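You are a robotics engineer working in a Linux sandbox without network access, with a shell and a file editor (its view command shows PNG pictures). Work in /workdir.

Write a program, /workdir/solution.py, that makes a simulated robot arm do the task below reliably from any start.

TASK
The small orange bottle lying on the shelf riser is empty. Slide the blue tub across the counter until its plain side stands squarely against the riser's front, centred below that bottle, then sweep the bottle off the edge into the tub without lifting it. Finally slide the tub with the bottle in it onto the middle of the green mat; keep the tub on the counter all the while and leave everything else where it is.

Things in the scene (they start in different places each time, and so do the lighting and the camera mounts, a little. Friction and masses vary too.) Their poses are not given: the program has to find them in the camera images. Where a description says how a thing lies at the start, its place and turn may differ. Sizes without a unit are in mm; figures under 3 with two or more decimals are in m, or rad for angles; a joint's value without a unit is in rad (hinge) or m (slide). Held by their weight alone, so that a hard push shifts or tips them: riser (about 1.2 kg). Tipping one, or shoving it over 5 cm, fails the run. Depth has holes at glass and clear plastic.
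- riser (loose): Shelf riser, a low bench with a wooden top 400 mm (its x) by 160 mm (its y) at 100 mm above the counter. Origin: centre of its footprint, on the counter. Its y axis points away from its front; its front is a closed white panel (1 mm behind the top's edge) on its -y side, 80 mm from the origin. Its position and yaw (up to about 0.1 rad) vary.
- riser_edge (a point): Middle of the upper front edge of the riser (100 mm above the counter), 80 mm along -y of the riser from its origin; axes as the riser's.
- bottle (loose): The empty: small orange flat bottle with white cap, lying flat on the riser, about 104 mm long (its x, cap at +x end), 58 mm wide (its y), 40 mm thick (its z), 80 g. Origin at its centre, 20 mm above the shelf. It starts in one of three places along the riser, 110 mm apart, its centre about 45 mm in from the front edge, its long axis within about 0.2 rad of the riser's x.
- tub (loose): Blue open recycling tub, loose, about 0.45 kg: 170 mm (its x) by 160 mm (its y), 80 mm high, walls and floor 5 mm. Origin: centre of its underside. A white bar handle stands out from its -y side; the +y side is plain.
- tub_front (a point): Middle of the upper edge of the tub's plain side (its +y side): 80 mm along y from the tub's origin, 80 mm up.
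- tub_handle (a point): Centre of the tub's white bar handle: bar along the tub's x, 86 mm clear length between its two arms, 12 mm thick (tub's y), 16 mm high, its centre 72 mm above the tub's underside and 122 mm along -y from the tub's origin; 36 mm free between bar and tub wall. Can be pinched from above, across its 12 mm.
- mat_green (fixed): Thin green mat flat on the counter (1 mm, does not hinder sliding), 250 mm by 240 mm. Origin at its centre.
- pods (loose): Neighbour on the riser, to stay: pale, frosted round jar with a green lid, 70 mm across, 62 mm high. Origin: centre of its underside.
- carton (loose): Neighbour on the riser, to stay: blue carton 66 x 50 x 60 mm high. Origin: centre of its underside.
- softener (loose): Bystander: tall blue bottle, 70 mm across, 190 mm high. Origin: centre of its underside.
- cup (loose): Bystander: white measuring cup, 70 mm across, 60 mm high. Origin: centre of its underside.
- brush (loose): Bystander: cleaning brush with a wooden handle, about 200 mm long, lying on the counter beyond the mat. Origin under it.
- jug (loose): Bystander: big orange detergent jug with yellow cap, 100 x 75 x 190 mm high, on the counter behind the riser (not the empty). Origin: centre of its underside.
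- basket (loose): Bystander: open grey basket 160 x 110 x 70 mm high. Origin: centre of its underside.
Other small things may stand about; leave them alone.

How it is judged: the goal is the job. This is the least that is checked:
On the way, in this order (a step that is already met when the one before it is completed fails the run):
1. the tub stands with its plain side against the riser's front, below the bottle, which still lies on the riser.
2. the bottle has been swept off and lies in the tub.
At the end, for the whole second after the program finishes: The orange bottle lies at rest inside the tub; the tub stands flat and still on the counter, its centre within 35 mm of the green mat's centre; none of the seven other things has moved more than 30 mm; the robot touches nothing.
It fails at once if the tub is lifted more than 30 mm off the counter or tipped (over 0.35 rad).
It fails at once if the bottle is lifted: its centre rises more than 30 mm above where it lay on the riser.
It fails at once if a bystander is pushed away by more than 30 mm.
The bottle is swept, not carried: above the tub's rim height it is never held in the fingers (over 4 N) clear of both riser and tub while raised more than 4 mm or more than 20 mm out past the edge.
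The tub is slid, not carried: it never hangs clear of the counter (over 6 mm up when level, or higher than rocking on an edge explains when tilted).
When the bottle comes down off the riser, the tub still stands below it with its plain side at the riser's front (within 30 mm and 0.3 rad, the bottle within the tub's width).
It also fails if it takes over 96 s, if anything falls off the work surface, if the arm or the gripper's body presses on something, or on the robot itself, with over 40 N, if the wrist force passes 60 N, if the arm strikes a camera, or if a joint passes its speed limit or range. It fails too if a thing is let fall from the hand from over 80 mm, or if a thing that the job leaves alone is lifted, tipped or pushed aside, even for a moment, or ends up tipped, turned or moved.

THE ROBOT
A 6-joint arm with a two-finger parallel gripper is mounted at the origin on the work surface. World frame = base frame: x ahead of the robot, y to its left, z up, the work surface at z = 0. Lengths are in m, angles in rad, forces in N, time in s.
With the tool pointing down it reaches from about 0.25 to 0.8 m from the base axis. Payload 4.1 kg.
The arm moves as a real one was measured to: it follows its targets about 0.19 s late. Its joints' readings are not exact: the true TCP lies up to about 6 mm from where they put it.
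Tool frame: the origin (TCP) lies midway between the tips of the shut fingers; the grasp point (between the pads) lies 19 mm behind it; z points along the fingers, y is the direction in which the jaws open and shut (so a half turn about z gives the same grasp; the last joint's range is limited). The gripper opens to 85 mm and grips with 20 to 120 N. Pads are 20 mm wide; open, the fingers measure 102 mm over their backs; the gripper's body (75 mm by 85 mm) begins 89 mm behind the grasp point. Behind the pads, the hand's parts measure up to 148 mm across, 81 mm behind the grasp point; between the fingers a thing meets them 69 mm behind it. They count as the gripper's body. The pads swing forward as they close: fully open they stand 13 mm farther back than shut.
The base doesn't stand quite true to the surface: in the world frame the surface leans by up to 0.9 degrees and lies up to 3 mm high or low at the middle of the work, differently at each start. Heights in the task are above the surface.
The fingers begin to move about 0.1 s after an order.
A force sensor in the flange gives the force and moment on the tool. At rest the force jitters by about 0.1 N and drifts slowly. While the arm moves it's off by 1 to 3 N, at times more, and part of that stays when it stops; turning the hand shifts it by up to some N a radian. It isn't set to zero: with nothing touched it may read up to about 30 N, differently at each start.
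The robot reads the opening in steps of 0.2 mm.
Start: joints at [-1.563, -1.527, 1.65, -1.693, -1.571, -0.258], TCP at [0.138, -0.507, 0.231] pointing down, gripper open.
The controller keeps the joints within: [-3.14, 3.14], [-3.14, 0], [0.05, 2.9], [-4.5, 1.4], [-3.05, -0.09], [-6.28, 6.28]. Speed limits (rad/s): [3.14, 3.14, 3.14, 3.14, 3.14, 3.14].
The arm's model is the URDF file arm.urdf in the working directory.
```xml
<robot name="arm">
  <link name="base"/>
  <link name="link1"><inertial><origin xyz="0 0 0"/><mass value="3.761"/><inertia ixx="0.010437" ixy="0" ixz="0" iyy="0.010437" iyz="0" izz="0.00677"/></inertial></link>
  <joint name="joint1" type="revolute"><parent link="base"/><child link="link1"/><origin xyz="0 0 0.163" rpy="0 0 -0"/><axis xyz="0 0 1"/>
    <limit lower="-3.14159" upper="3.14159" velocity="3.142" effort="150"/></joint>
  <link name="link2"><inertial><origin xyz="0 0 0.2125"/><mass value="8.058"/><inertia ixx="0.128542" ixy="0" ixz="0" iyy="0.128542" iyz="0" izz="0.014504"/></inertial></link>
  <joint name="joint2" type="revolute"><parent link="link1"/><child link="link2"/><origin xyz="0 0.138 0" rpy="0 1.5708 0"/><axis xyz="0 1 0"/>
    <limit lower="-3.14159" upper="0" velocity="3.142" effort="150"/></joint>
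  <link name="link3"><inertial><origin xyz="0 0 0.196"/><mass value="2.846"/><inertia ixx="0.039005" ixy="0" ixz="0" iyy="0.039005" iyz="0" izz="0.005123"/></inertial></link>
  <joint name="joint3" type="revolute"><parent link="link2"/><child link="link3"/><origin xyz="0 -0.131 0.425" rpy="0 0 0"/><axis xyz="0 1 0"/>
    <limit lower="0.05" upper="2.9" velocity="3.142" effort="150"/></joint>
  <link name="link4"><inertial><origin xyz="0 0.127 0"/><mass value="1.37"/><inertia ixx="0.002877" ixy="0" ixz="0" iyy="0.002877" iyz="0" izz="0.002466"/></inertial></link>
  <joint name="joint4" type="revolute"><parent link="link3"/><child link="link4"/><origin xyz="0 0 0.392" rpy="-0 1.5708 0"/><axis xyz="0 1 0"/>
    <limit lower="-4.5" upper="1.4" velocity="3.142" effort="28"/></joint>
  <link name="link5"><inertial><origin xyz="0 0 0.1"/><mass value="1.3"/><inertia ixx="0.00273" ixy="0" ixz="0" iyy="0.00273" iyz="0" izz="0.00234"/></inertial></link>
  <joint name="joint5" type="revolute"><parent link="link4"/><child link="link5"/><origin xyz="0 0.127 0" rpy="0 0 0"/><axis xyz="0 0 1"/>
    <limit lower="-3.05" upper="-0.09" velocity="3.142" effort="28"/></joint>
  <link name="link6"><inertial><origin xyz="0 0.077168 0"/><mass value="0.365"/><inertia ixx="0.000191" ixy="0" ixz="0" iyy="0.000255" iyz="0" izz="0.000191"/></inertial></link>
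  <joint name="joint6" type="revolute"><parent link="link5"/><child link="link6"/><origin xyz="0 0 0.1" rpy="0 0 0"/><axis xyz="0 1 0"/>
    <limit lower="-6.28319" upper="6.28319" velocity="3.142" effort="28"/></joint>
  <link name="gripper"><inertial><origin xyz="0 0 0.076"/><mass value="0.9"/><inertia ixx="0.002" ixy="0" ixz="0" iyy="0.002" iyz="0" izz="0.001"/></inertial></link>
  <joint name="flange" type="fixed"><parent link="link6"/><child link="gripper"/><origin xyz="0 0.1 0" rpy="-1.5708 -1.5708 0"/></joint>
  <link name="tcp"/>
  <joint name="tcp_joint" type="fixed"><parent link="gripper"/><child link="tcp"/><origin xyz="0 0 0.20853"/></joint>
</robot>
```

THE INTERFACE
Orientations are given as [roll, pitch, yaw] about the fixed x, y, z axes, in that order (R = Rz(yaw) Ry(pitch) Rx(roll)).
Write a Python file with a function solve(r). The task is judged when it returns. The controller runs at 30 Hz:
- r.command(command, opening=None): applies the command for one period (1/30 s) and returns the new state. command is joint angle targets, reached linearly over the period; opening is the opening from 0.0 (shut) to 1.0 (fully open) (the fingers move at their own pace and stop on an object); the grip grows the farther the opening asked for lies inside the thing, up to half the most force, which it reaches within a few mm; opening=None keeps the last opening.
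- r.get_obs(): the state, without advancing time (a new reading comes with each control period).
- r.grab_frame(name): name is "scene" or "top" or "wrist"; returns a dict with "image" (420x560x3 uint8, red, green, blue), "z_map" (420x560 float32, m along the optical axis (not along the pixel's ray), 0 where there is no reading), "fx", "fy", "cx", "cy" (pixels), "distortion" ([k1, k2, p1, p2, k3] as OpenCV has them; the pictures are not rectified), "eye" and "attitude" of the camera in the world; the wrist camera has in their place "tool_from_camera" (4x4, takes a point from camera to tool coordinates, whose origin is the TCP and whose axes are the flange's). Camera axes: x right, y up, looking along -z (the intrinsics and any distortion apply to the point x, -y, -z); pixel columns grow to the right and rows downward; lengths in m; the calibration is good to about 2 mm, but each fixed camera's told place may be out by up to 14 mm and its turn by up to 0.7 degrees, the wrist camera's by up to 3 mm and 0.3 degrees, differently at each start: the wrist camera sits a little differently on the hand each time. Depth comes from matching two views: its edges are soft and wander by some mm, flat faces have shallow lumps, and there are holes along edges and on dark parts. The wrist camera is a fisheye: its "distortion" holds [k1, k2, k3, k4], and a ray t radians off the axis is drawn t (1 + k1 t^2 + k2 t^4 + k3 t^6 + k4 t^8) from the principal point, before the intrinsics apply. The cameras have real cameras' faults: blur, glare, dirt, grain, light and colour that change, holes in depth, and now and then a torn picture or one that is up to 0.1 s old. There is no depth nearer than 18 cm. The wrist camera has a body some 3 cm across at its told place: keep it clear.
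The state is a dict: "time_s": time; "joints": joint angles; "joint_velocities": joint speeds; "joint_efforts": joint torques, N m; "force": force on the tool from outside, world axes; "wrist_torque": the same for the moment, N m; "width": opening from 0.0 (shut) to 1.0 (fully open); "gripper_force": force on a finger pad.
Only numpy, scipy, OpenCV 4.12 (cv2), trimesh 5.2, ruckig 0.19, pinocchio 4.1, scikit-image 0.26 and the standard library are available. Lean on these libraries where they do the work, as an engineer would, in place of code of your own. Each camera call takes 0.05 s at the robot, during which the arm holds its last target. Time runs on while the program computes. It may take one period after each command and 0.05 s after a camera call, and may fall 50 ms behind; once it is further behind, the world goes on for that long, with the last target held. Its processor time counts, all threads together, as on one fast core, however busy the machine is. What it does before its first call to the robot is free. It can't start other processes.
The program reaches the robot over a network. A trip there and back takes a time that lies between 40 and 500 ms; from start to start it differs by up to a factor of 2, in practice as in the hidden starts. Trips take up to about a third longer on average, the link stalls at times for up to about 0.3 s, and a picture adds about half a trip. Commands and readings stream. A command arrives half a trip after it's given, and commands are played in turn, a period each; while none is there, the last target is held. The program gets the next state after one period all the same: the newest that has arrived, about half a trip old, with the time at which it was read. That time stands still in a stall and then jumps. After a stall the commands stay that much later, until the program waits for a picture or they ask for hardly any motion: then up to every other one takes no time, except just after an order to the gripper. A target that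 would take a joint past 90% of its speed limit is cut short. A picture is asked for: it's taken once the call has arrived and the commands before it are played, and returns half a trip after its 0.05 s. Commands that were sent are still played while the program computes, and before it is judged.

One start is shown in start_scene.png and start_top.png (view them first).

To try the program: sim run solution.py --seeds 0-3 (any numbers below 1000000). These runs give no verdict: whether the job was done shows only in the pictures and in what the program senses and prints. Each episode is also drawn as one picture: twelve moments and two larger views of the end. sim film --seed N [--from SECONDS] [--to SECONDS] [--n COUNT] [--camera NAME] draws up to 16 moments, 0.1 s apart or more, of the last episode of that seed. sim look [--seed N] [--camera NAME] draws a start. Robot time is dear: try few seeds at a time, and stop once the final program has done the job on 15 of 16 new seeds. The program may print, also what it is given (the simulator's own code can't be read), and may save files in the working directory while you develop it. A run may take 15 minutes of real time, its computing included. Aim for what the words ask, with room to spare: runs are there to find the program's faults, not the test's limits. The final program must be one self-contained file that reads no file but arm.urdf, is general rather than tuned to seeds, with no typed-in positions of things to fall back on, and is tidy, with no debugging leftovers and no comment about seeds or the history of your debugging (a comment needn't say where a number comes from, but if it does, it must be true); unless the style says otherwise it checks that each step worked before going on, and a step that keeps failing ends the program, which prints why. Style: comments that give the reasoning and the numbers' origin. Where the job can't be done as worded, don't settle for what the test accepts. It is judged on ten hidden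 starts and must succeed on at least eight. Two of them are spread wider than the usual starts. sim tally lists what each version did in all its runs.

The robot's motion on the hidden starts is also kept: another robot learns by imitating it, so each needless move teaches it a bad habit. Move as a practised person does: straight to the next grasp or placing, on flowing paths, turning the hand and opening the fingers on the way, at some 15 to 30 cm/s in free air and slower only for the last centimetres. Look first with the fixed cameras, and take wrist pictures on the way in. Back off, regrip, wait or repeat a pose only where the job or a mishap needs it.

```bash
cd /workdir; ls -la; sim --help; nproc; python -V
```

View /workdir/start_scene.png

View /workdir/start_top.png

```text
total 752
drwxr-xr-x  3 agent agent   4096 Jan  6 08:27 .
drwxr-xr-x 23 root  root    4096 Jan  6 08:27 ..
-rw-r--r--  1 agent agent   2854 Jan  1  1970 arm.urdf
drwxr-xr-x  2 agent agent   4096 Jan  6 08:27 pics
-rw-r--r--  1 agent agent 273197 Jan  1  1970 start_scene.png
-rw-r--r--  1 agent agent 476047 Jan  1  1970 start_top.png
usage: sim [-h] {run,look,film,tally} ...

positional arguments:
  {run,look,film,tally}

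options:
  -h, --help            show this help message and exit
4
Python 3.13.15
```

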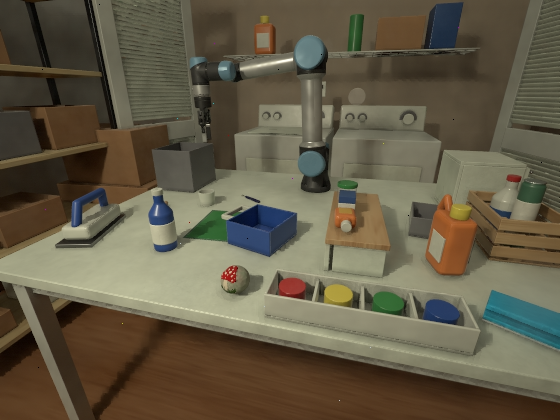

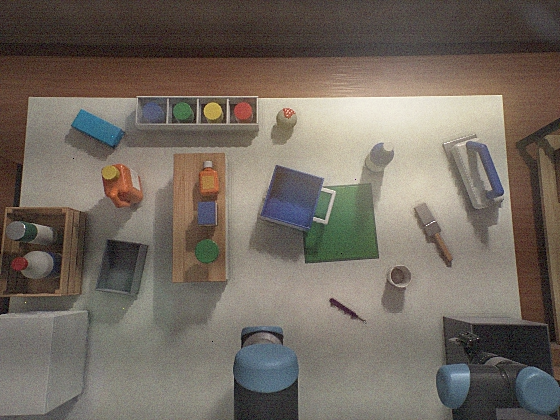

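```bash
cd /workdir; sim run --help; sim look --help; sim film --help; sim tally; ls pics; cat arm.urdf | head -5; for s in 1 2 3 4 5 6; do sim look --seed $s --camera top; done
```

```text
usage: sim run [-h] [--seeds SEEDS] [--film] program

positional arguments:
  program

options:
  -h, --help     show this help message and exit
  --seeds SEEDS
  --film
usage: sim look [-h] [--seed SEED] [--camera CAMERA]

options:
  -h, --help       show this help message and exit
  --seed SEED
  --camera CAMERA
usage: sim film [-h] [--seed SEED] [--from START] [--to STOP] [--n N]
                [--camera CAMERA]

options:
  -h, --help       show this help message and exit
  --seed SEED
  --from START
  --to STOP
  --n N
  --camera CAMERA
no runs yet
<robot name="arm">
  <link name="base"/>
  <link name="link1"><inertial><origin xyz="0 0 0"/><mass value="3.761"/><inertia ixx="0.010437" ixy="0" ixz="0" iyy="0.010437" iyz="0" izz="0.00677"/></inertial></link>
  <joint name="joint1" type="revolute"><parent link="base"/><child link="link1"/><origin xyz="0 0 0.163" rpy="0 0 -0"/><axis xyz="0 0 1"/>
    <limit lower="-3.14159" upper="3.14159" velocity="3.142" effort="150"/></joint>
picture: /workdir/pics/look_1.png
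picture: /workdir/pics/look_2.png
picture: /workdir/pics/look_3.png
picture: /workdir/pics/look_4.png
picture: /workdir/pics/look_5.png
picture: /workdir/pics/look_6.png
```

```bash
cd /workdir; python -c "
import cv2,numpy as np
im=[cv2.imread(f'pics/look_{i}.png') for i in range(1,7)]
print(im[0].shape)
cv2.imwrite('m.png',np.vstack([np.hstack(im[:3]),np.hstack(im[3:])]))"
```

View /workdir/m.png

```text
(420, 560, 3)
```

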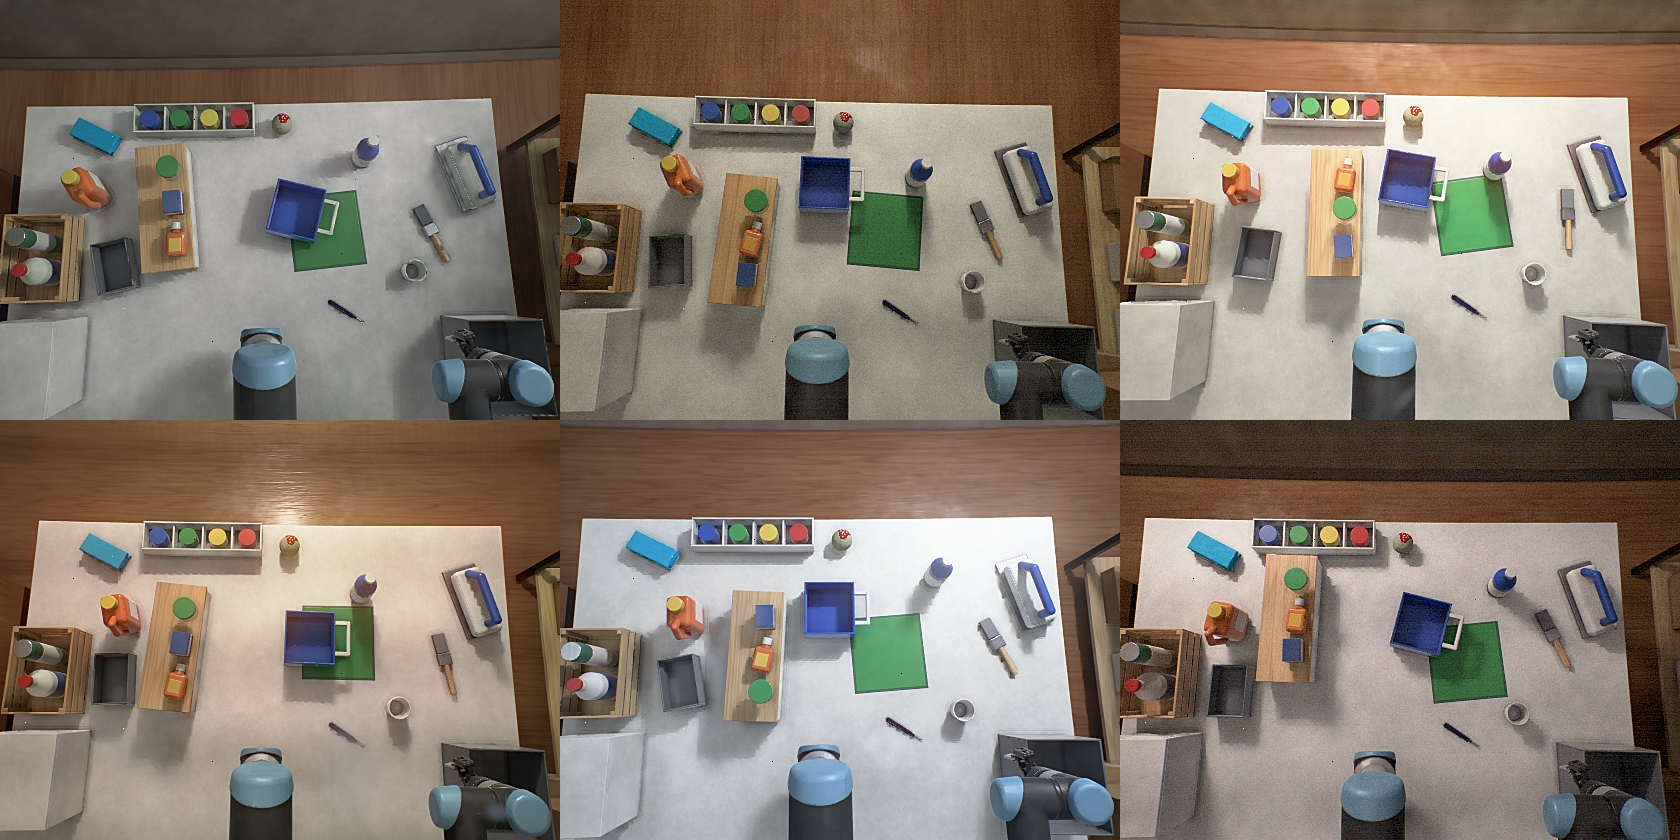

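```bash
cd /workdir; mkdir -p data; cat > cap.py <<'E'
import numpy as np, pickle, time, pinocchio as pin, os
from scipy.spatial.transform import Rotation as Rot
m=pin.buildModelFromUrdf('arm.urdf'); d=m.createData(); F=m.getFrameId('tcp')
def fk(q):
    pin.framesForwardKinematics(m,d,np.array(q)); return d.oMf[F].homogeneous.copy()
def ik(T,q):
    q=np.array(q)
    for i in range(50):
        A=fk(q); e=np.r_[T[:3,3]-A[:3,3],pin.log3(T[:3,:3]@A[:3,:3].T)]
        if abs(e).max()<1e-6: break
        J=pin.computeFrameJacobian(m,d,q,F,pin.LOCAL_WORLD_ALIGNED); dq=np.linalg.solve(J,e); q+=dq*min(1,.3/abs(dq).max())
    return q
def solve(r):
    o=r.get_obs(); print(o); q=np.array(o['joints']); T0=fk(q); print(T0)
    D={'obs':o}
    for n in ['top','scene','wrist']:
        D[n]=r.grab_frame(n); print(n,r.get_obs()['time_s'])
    D['top2']=r.grab_frame('top')
    print({k:v for k,v in D['wrist'].items() if k not in('image','z_map')})
    print({k:v for k,v in D['top'].items() if k not in('image','z_map')})
    print({k:v for k,v in D['scene'].items() if k not in('image','z_map')})
    log=[]
    for k,(p,yaw) in enumerate([((.5,-.15,.30),0),((.5,.1,.28),0)]):
        T=np.eye(4); T[:3,3]=p; T[:3,:3]=Rot.from_euler('xyz',[np.pi,0,yaw+np.pi]).as_matrix()
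        if k==0:
            qs=ik(T,q+[1.0,0,0,0,0,0])
        else: qs=ik(T,q)
        print(qs)
        N=70 if k==0 else 40
        for i in range(N+15):
            s=min(1,(i+1)/N); s=s*s*(3-2*s); c=q+(qs-q)*s; o=r.command(c); log.append((c,o))
        q=qs
        D[f'w{k}']=r.grab_frame('wrist'); D[f'o{k}']=r.get_obs()
    D['log']=log
    pickle.dump(D,open(f'data/c{len(os.listdir("data"))}_{os.getpid()}.pkl','wb'))
E
sim run cap.py --seeds 1-3; ls data
```

```text
seed 1: ran (7.51 s, 0.12 s of it while the program computed)
  peaks (forces smoothed over 0.04 s; joint_speed as a share of its limit): {'wrist_N': 0.8, 'joint_speed': 0.57}
  printed:
    {'time_s': 0.0, 'joints': array([-1.563096, -1.527096,  1.649604, -1.6932  , -1.5708  , -0.258096]), 'joint_velocities': array([-0.00038397,  0.00029472, -0.00123593, -0.0001058 ,  0.00150444,
            0.00132554]), 'joint_efforts': array([ 3.38030575e-01, -2.51278275e+01, -2.29210625e+01, -2.50024332e+00,
            1.87451360e-02,  5.07640097e-03]), 'force': array([ 1.15004816, -8.67825948, -3.76201486]), 'wrist_torque': array([ 0.02807515, -0.00039512,  0.02818144]), 'gripper_force': 0.0, 'width': 1.0007259953161591}
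    [[ 2.62681258e-01 -9.64882665e-01 -8.07721980e-06  1.37902769e-01]
     [-9.64882659e-01 -2.62681257e-01  1.10676727e-04 -5.06549052e-01]
     [-1.08911790e-04 -2.12791327e-05 -9.99999994e-01  2.31148484e-01]
     [ 0.00000000e+00  0.00000000e+00  0.00000000e+00  1.00000000e+00]]
    top 0.2917
    scene 0.475
    wrist 0.75
    {'fx': 366.8875, 'fy': 366.625, 'cx': 279.5, 'cy': 209.5, 'distortion': array([-0.012,  0.   ,  0.   ,  0.   ]), 'tool_from_camera': array([[-1.41719559e-03,  9.71522547e-01,  2.36942886e-01,
             7.06389778e-02],
           [ 9.99998979e-01,  1.41973361e-03,  1.59915874e-04,
             1.34113855e-02],
           [-1.81033902e-04,  2.36942871e-01, -9.71523568e-01,
            -1.89399124e-01],
           [ 0.00000000e+00,  0.00000000e+00,  0.00000000e+00,
             1.00000000e+00]])}
    {'fx': 437.675, 'fy': 437.675, 'cx': 276.96250000000003, 'cy': 208.625, 'distortion': array([0.069, 0.   , 0.   , 0.   , 0.   ]), 'eye': array([ 0.31610558, -0.03960001,  1.44190288]), 'attitude': array([ 0.16897752,  0.00922627, -1.59051008])}
    {'fx': 286.9611111111111, 'fy': 286.9611111111111, 'cx': 279.5, 'cy': 209.5, 'distortion': array([-0.0058,  0.0002,  0.    ,  0.    ,  0.    ]), 'eye': array([1.37235054, 0.14918958, 0.39827709]), 'attitude': array([ 1.20732179, -0.01359629,  1.79739043])}
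    [-0.55105976 -1.54003753  1.48712426 -1.51789233 -1.57079946  2.59053656]
    [-0.06852221 -1.57084682  1.56949118 -1.56944828 -1.57079999  3.07307412]
seed 2: ran (7.52 s, 0.12 s of it while the program computed)
  peaks (forces smoothed over 0.04 s; joint_speed as a share of its limit): {'wrist_N': 1.5, 'joint_speed': 0.57}
  printed:
    {'time_s': 0.0, 'joints': array([-1.563096, -1.527096,  1.649604, -1.6932  , -1.5708  , -0.258096]), 'joint_velocities': array([-0.00050486, -0.00068233,  0.0009548 ,  0.00079508,  0.0010984 ,
           -0.00112588]), 'joint_efforts': array([-2.24339525e-01, -2.46804974e+01, -2.29732394e+01, -2.52028114e+00,
           -1.23444965e-02, -3.97198298e-03]), 'force': array([ -0.36405975,  -2.99611611, -12.58669817]), 'wrist_torque': array([ 0.05608131, -0.19116006,  0.04555029]), 'gripper_force': 0.0, 'width': 1.0007259953161591}
    [[ 2.62681258e-01 -9.64882665e-01 -8.07721980e-06  1.37902769e-01]
     [-9.64882659e-01 -2.62681257e-01  1.10676727e-04 -5.06549052e-01]
     [-1.08911790e-04 -2.12791327e-05 -9.99999994e-01  2.31148484e-01]
     [ 0.00000000e+00  0.00000000e+00  0.00000000e+00  1.00000000e+00]]
    top 0.3583
    scene 0.55
    wrist 0.775
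    {'fx': 366.8875, 'fy': 366.625, 'cx': 279.5, 'cy': 209.5, 'distortion': array([-0.012,  0.   ,  0.   ,  0.   ]), 'tool_from_camera': array([[-1.41719559e-03,  9.71522547e-01,  2.36942886e-01,
             7.06390158e-02],
           [ 9.99998979e-01,  1.41973361e-03,  1.59915874e-04,
             1.34156404e-02],
           [-1.81033902e-04,  2.36942871e-01, -9.71523568e-01,
            -1.89400699e-01],
           [ 0.00000000e+00,  0.00000000e+00,  0.00000000e+00,
             1.00000000e+00]])}
    {'fx': 437.675, 'fy': 437.675, 'cx': 276.96250000000003, 'cy': 208.625, 'distortion': array([0.069, 0.   , 0.   , 0.   , 0.   ]), 'eye': array([ 0.312818  , -0.04277382,  1.45219451]), 'attitude': array([ 0.18411121, -0.01141786, -1.55772791])}
    {'fx': 286.9611111111111, 'fy': 286.9611111111111, 'cx': 279.5, 'cy': 209.5, 'distortion': array([-0.0058,  0.0002,  0.    ,  0.    ,  0.    ]), 'eye': array([1.37668797, 0.17601627, 0.43658573]), 'attitude': array([1.17188274, 0.00708501, 1.84138796])}
    [-0.55105976 -1.54003753  1.48712426 -1.51789233 -1.57079946  2.59053656]
    [-0.06852221 -1.57084682  1.56949118 -1.56944828 -1.57079999  3.07307412]
seed 3: ran (7.69 s, 0.05 s of it while the program computed)
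  peaks (forces smoothed over 0.04 s; joint_speed as a share of its limit): {'wrist_N': 0.82, 'joint_speed': 0.57}
  printed:
    {'time_s': 0.0, 'joints': array([-1.563096, -1.527096,  1.649604, -1.6932  , -1.5708  , -0.258096]), 'joint_velocities': array([-0.00175602,  0.00090104,  0.00063712,  0.00100433, -0.0002139 ,
           -0.00117391]), 'joint_efforts': array([-4.35231716e-01, -2.49382208e+01, -2.29458008e+01, -2.50349051e+00,
           -3.04313576e-02, -7.52097027e-04]), 'force': array([4.22447499, 0.24128647, 0.89897633]), 'wrist_torque': array([-0.01332513, -0.05326127,  0.04129897]), 'gripper_force': 0.0, 'width': 1.0007259953161591}
    [[ 2.62681258e-01 -9.64882665e-01 -8.07721980e-06  1.37902769e-01]
     [-9.64882659e-01 -2.62681257e-01  1.10676727e-04 -5.06549052e-01]
     [-1.08911790e-04 -2.12791327e-05 -9.99999994e-01  2.31148484e-01]
     [ 0.00000000e+00  0.00000000e+00  0.00000000e+00  1.00000000e+00]]
    top 0.2417
    scene 0.525
    wrist 0.8
    {'fx': 366.8875, 'fy': 366.625, 'cx': 279.5, 'cy': 209.5, 'distortion': array([-0.012,  0.   ,  0.   ,  0.   ]), 'tool_from_camera': array([[-1.41719559e-03,  9.71522547e-01,  2.36942886e-01,
             7.06384647e-02],
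           [ 9.99998979e-01,  1.41973361e-03,  1.59915874e-04,
             1.34107973e-02],
           [-1.81033902e-04,  2.36942871e-01, -9.71523568e-01,
            -1.89398705e-01],
           [ 0.00000000e+00,  0.00000000e+00,  0.00000000e+00,
             1.00000000e+00]])}
    {'fx': 437.675, 'fy': 437.675, 'cx': 276.96250000000003, 'cy': 208.625, 'distortion': array([0.069, 0.   , 0.   , 0.   , 0.   ]), 'eye': array([ 0.30716567, -0.0502151 ,  1.44672775]), 'attitude': array([ 0.16677582,  0.00414119, -1.54729144])}
    {'fx': 286.9611111111111, 'fy': 286.9611111111111, 'cx': 279.5, 'cy': 209.5, 'distortion': array([-0.0058,  0.0002,  0.    ,  0.    ,  0.    ]), 'eye': array([1.37312239, 0.16500799, 0.44541953]), 'attitude': array([1.15825508, 0.00950105, 1.82934818])}
    [-0.55105976 -1.54003753  1.48712426 -1.51789233 -1.57079946  2.59053656]
    [-0.06852221 -1.57084682  1.56949118 -1.56944828 -1.57079999  3.07307412]
seed 1 drawn, picture: /workdir/pics/film_3_1.png
seed 2 drawn, picture: /workdir/pics/film_3_2.png
seed 3 drawn, picture: /workdir/pics/film_3_3.png
3 run
c0_1357.pkl
c1_1359.pkl
c2_1358.pkl
```

```bash
cd /workdir; cat > v.py <<'E'
import pickle,cv2,numpy as np,glob
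rows=[]
for f in sorted(glob.glob('data/c*.pkl')):
    D=pickle.load(open(f,'rb'))
    row=[]
    for k in ['w0','w1']:
        row.append(D[k]['image'][...,::-1]); z=D[k]['z_map']
        c=cv2.applyColorMap(np.clip((z-.3)/.3*255,0,255).astype('u1'),cv2.COLORMAP_TURBO); c[z==0]=0; row.append(c)
    rows.append(np.hstack(row))
cv2.imwrite('m.png',np.vstack(rows))
E
python v.py
```

View /workdir/m.png

View /workdir/pics/film_3_1.png

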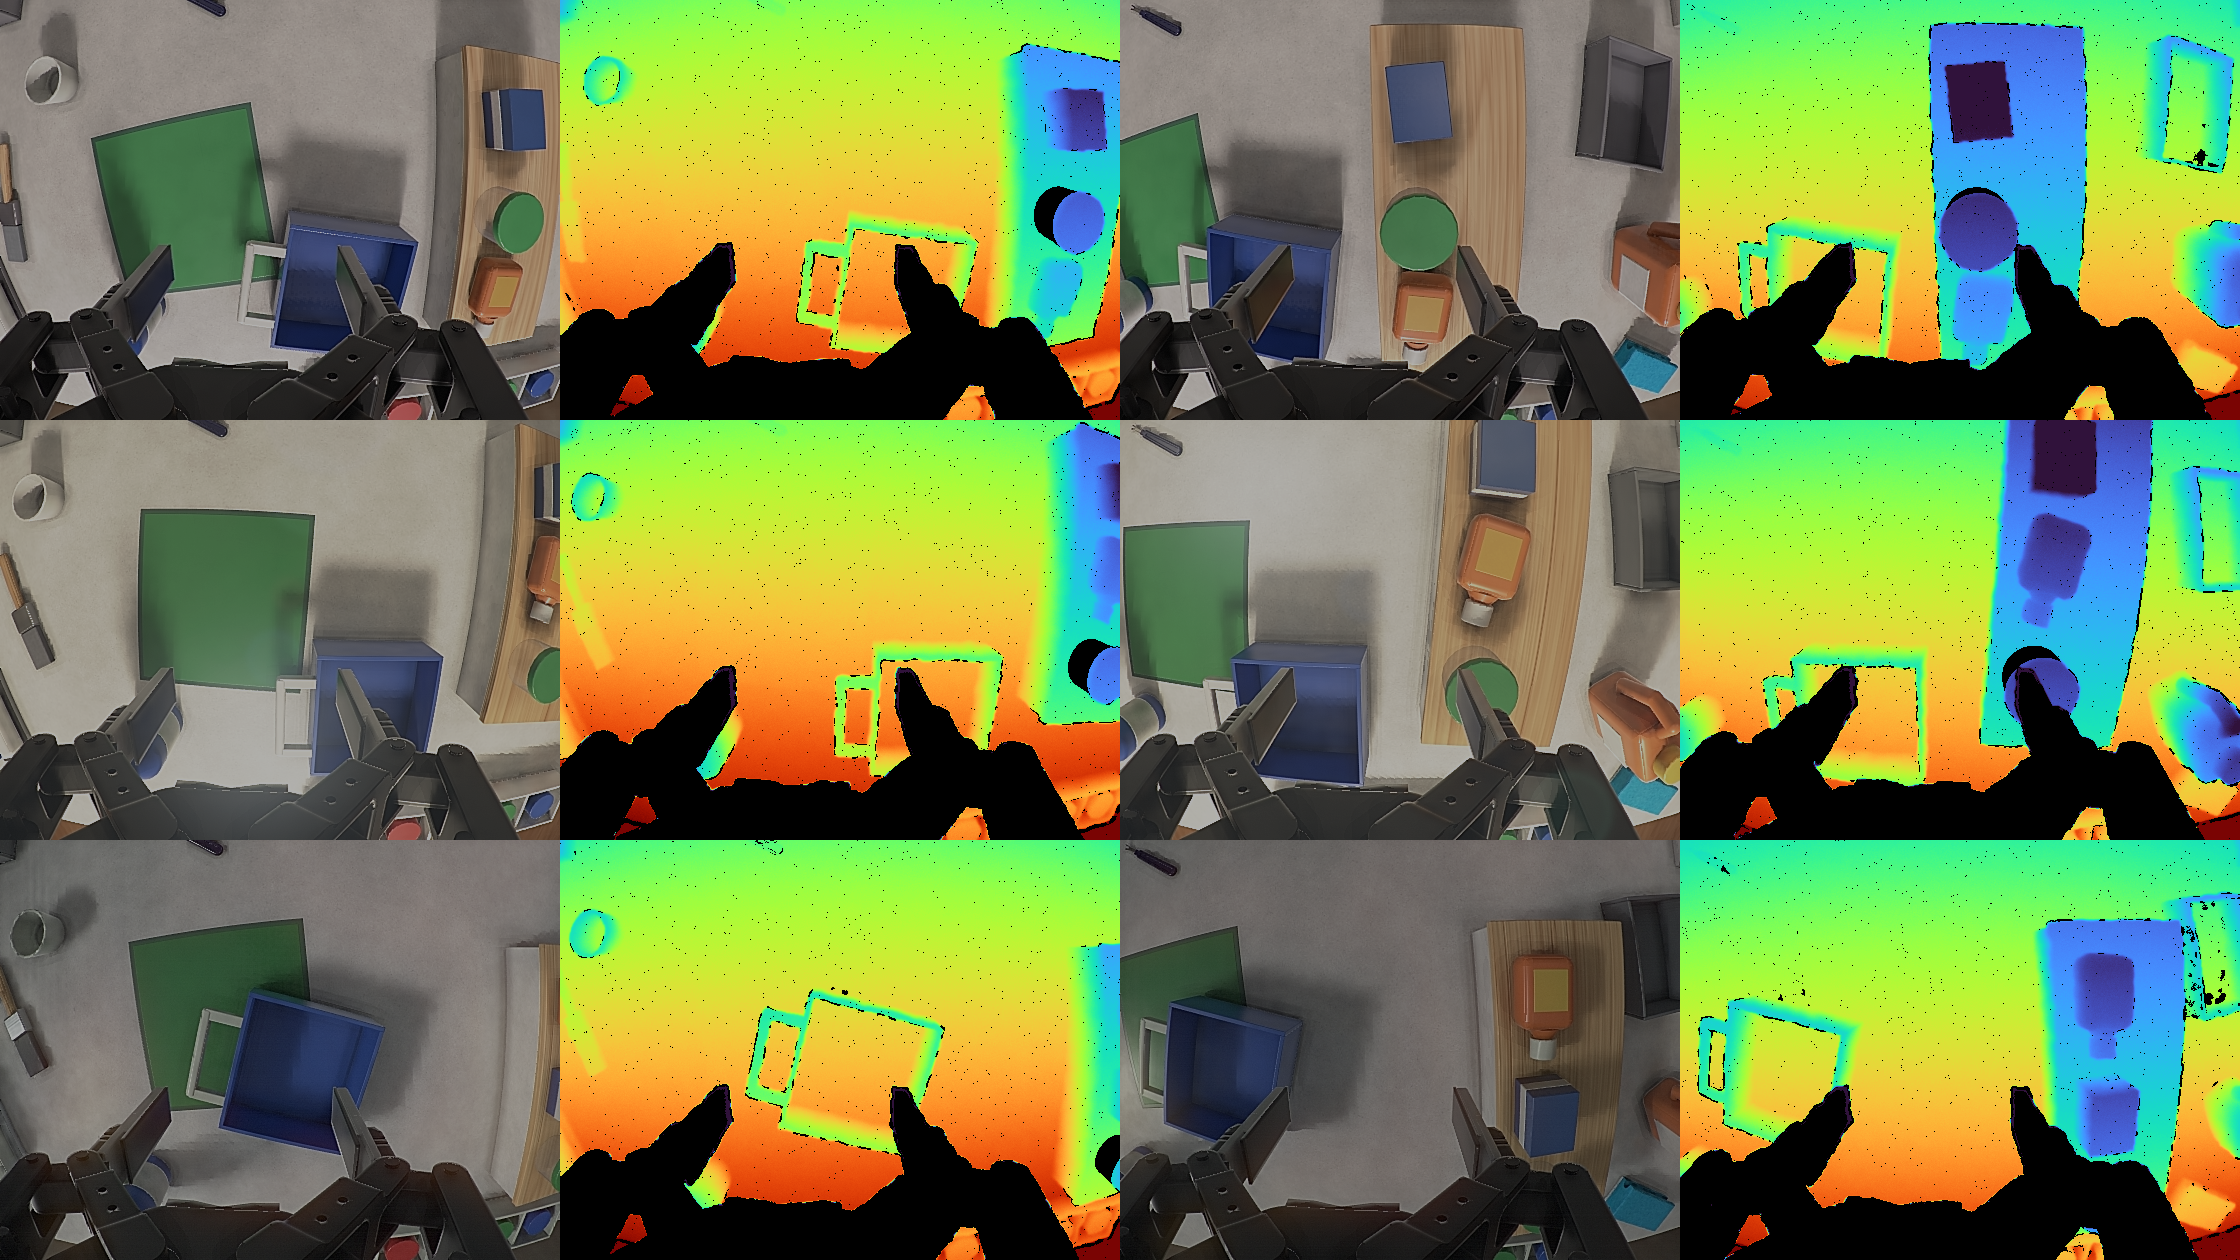

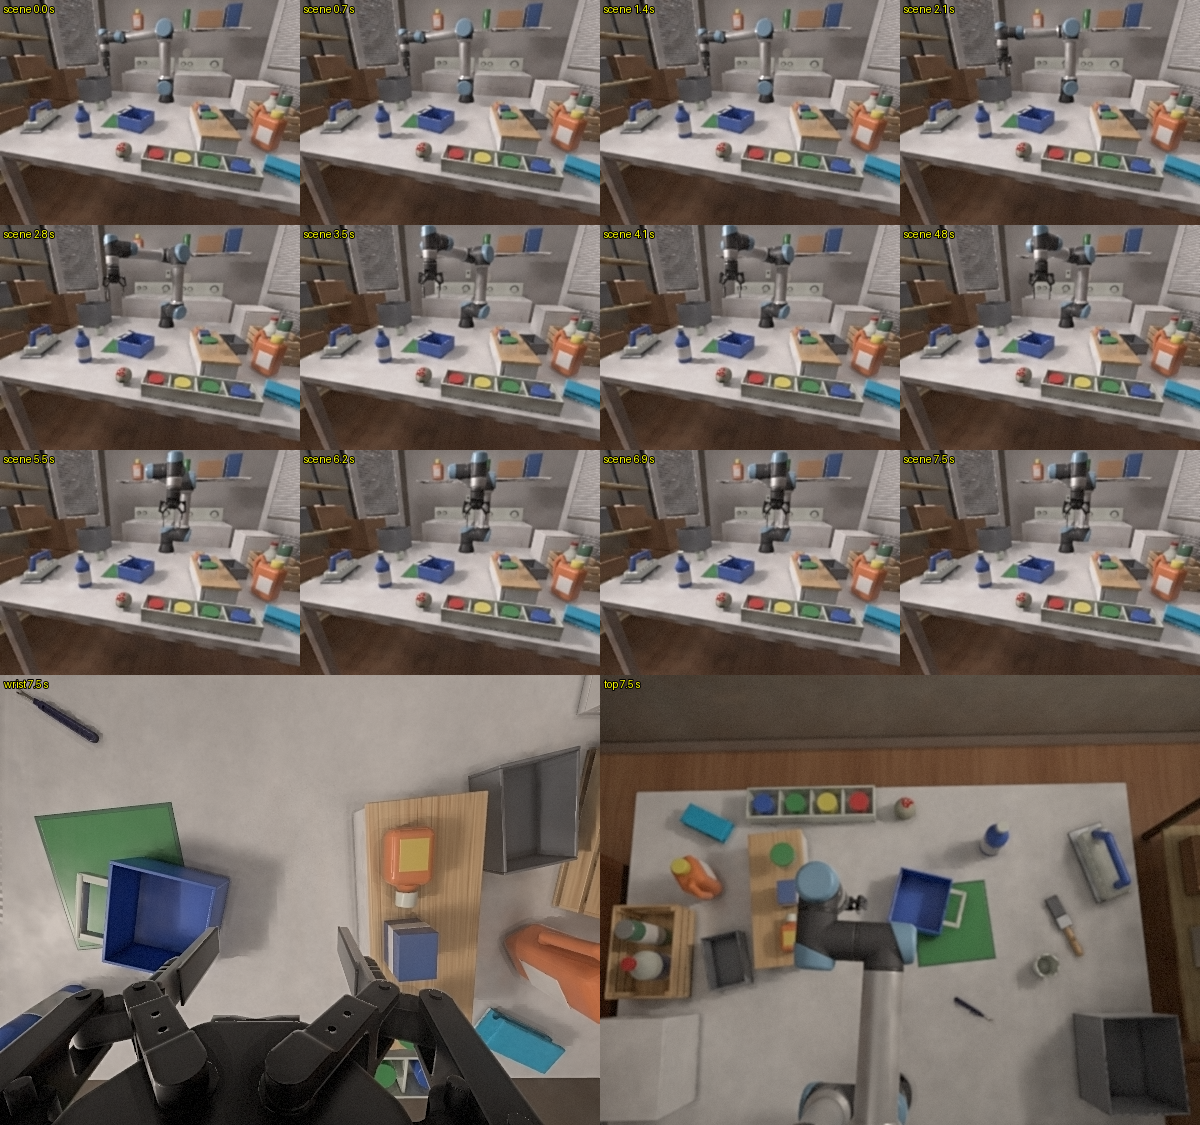

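```bash
cd /workdir; cat > v2.py <<'E'
import pickle,cv2,numpy as np,glob
from cap import fk
from scipy.spatial.transform import Rotation as Rot
def cloud(f,q=None):
    K=np.array([[f['fx'],0,f['cx']],[0,f['fy'],f['cy']],[0,0,1]])
    uv=np.stack(np.meshgrid(np.arange(560.),np.arange(420.)),-1).reshape(-1,1,2)
    if q is None:
        n=cv2.undistortPoints(uv,K,f['distortion']); T=np.eye(4); T[:3,:3]=Rot.from_euler('xyz',f['attitude']).as_matrix(); T[:3,3]=f['eye']
    else:
        n=cv2.fisheye.undistortPoints(uv,K,f['distortion']); T=fk(q)@f['tool_from_camera']
    n=n.reshape(420,560,2); ray=np.dstack([n[...,0],-n[...,1],-np.ones((420,560))])@T[:3,:3].T
    return T[:3,3]+ray*f['z_map'][...,None]
rows=[]
for fn in sorted(glob.glob('data/c*.pkl')):
    D=pickle.load(open(fn,'rb')); row=[];row2=[]
    for k,q in [('top',None),('scene',None),('w0',D['o0']['joints']),('w1',D['o1']['joints'])]:
        f=D[k];P=cloud(f,q); ok=(f['z_map']>0)&(P[...,0]>.15)&(P[...,0]<.85)&(abs(P[...,1])<.5)
        p=P[ok]; s=abs(p[:,2])<.04
        for t in(.02,.01,.006,.004):
            A=np.c_[p[:,0]-.5,p[:,1],np.ones(len(p))]; c=np.linalg.lstsq(A[s],p[s,2],rcond=None)[0]; h=p[:,2]-A@c; s=abs(h)<t
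        print(k,c.round(4),h[abs(h)<.01].std().round(4), 'riser',np.median(h[(abs(h-.1)<.012)&(p[:,1]>.1)&(p[:,1]<.35)]).round(4))
        im=np.zeros((467,667,3),'u1');o=np.argsort(h); i=((.85-p[o,0])/.0015).astype(int);j=((.5-p[o,1])/.0015).astype(int)
        hh=np.zeros((467,667),'u1'); 
        im[i,j]=f['image'][ok][o][:,::-1]; hh[i,j]=np.clip((h[o]+.02)/.2*255,1,255)
        if q is None: im=cv2.dilate(im,np.ones((3,3)));hh=cv2.dilate(hh,np.ones((3,3)))
        row.append(im); row2.append(cv2.applyColorMap(hh,cv2.COLORMAP_TURBO))
    rows+= [np.hstack(row),np.hstack(row2)]
cv2.imwrite('m.png',cv2.resize(np.vstack(rows[:4]),None,fx=.75,fy=.75,interpolation=cv2.INTER_AREA))
for c,o in D['log'][::3]: print(round(o['time_s'],3),(fk(c)[:3,3]*1e3).round(1),(fk(o['joints'])[:3,3]*1e3).round(1),o['force'].round(1))
print(D['o0']['time_s'],D['log'][84][1]['time_s'],D['log'][85][1]['time_s'])
E
python v2.py
```

View /workdir/m.png

```text
top [ 0.0132 -0.0034  0.0088] 0.004 riser 0.0995
scene [ 0.0178  0.0004 -0.0092] 0.0025 riser 0.0995
w0 [0.0301 0.0003 0.0026] 0.0017 riser 0.0994
w1 [0.0289 0.0055 0.003 ] 0.0018 riser 0.0996
top [0.0082 0.0129 0.0081] 0.0041 riser 0.0992
scene [ 0.003   0.0216 -0.0091] 0.0024 riser 0.0993
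w0 [0.015  0.0109 0.0032] 0.0016 riser 0.0995
w1 [0.0161 0.0158 0.0026] 0.0018 riser 0.0998
top [-0.0163  0.0099 -0.003 ] 0.004 riser 0.0993
scene [-0.0099  0.0065 -0.0096] 0.0022 riser 0.099
w0 [ 0.0015 -0.0043  0.0048] 0.0018 riser 0.0991
w1 [0.0001 0.0006 0.0049] 0.0017 riser 0.1
1.0 [ 138.2 -506.5  231.2] [ 137.9 -506.6  231.1] [ 1.1 -8.7 -3.4]
1.108 [ 142.7 -505.2  231.8] [ 137.9 -506.6  231.1] [ 0.8 -8.4 -3.6]
1.192 [ 152.2 -502.5  233.1] [ 138.  -506.5  231.2] [ 0.7 -8.7 -4. ]
1.308 [ 166.1 -498.2  234.9] [ 140.  -506.   231.4] [ 0.5 -8.1 -2.7]
1.383 [ 183.8 -492.   237.4] [ 143.5 -505.   231.9] [ 1.  -8.2 -3.1]
1.467 [ 204.6 -483.8  240.3] [ 149.5 -503.3  232.7] [ 0.6 -8.2 -4.5]
1.6 [ 227.9 -473.3  243.6] [ 165.6 -498.3  234.8] [-0.4 -8.1 -5. ]
1.708 [ 253.1 -460.3  247.2] [ 183.9 -492.   237.3] [-0.7 -9.7 -4.5]
1.8 [ 279.3 -444.9  251.2] [ 202.3 -484.7  239.9] [-1.3 -8.5 -2.9]
1.892 [ 306.  -426.9  255.3] [ 223.  -475.6  242.8] [-0.9 -9.8 -2.8]
2.0 [ 332.4 -406.6  259.6] [ 249.5 -462.3  246.7] [-0.4 -9.3 -4.1]
2.1 [ 357.9 -384.1  264.1] [ 274.2 -448.1  250.4] [-1.5 -9.5 -3.9]
2.2 [ 382.  -359.9  268.5] [ 299.9 -431.2  254.3] [-0.7 -9.2 -5.2]
2.3 [ 404.2 -334.3  272.9] [ 326.  -411.8  258.5] [-1.2 -9.3 -3.6]
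2.4 [ 424.2 -308.1  277.1] [ 351.5 -390.1  262.9] [ -2.6 -10.5  -2.5]
2.5 [ 441.8 -281.8  281.3] [ 375.8 -366.5  267.3] [-2.9 -8.8 -3.9]
2.6 [ 456.8 -256.   285.1] [ 398.3 -341.5  271.6] [-4.5 -8.5 -3.7]
2.708 [ 469.3 -231.6  288.7] [ 420.4 -313.4  276.3] [ -4.1 -10.   -3.1]
2.808 [ 479.3 -209.2  291.9] [ 438.3 -287.3  280.4] [-4.9 -8.9 -2.3]
2.9 [ 487.1 -189.4  294.6] [ 452.5 -263.8  284. ] [-6.1 -7.4 -4. ]
2.983 [ 492.9 -173.   296.9] [ 463.6 -243.2  287. ] [-6.4 -7.8 -4.2]
3.1 [ 496.9 -160.6  298.6] [ 476.2 -216.4  290.8] [-6.2 -7.3 -3.9]
3.2 [ 499.2 -152.7  299.6] [ 484.6 -196.1  293.7] [-4.7 -6.7 -4.4]
3.3 [ 500. -150.  300.] [ 490.9 -179.1  296.1] [-6.9 -6.6 -4. ]
3.4 [ 500. -150.  300.] [ 495.3 -165.8  297.9] [-6.2 -6.8 -3. ]
3.492 [ 500. -150.  300.] [ 497.8 -157.5  299. ] [-5.9 -6.2 -4.8]
3.608 [ 500. -150.  300.] [ 499.3 -152.3  299.7] [-6.2 -5.7 -4.3]
3.683 [ 500. -150.  300.] [ 499.7 -151.1  299.9] [-6.4 -6.2 -4.3]
3.792 [ 500. -150.  300.] [ 499.9 -150.3  300. ] [-6.5 -5.6 -4.6]
4.167 [ 501.  -146.   299.7] [ 500. -150.  300.] [-7.1 -5.8 -4.6]
4.275 [ 503.5 -134.9  298.8] [ 500.  -149.9  300. ] [-6.9 -5.9 -4.6]
4.367 [ 507.  -117.9  297.4] [ 500.3 -148.8  299.9] [-7.2 -6.6 -3.8]
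4.458 [510.5 -96.  295.7] [ 501.3 -144.7  299.5] [-7.  -7.5 -3.4]
4.575 [513.4 -70.7 293.7] [ 503.8 -133.9  298.7] [-5.5 -7.2 -2.8]
4.675 [515.2 -43.2 291.5] [ 506.9 -118.4  297.4] [-6.3 -7.8 -4. ]
4.767 [515.4 -14.9 289.3] [510.  -99.9 296. ] [-6.3 -6.7 -3.3]
4.867 [514.1  13.  287.1] [513.  -76.1 294.1] [-6.  -6.6 -3.6]
4.967 [511.5  38.9 285. ] [514.9 -49.7 292. ] [-6.7 -8.1 -3.5]
5.042 [508.1  61.8 283.2] [515.5 -29.1 290.4] [-7.1 -5.8 -3.3]
5.175 [504.6  80.2 281.6] [514.5   7.5 287.5] [-6.7 -7.  -3.6]
5.267 [501.7  93.2 280.6] [512.4  31.2 285.6] [-6.1 -5.7 -4.6]
5.358 [500.1  99.6 280. ] [509.6  52.5 283.9] [-6.4 -7.  -3.7]
5.458 [500. 100. 280.] [506.3  72.  282.4] [-6.4 -5.9 -3.8]
5.55 [500. 100. 280.] [503.5  85.4 281.2] [-5.9 -5.8 -3.5]
5.675 [500. 100. 280.] [501.1  95.5 280.4] [-6.5 -5.3 -3.7]
5.767 [500. 100. 280.] [500.4  98.3 280.2] [-6.9 -6.3 -3.4]
5.858 [500. 100. 280.] [500.2  99.4 280.1] [-6.4 -6.8 -3.7]
4.0667 3.7917 4.1
```

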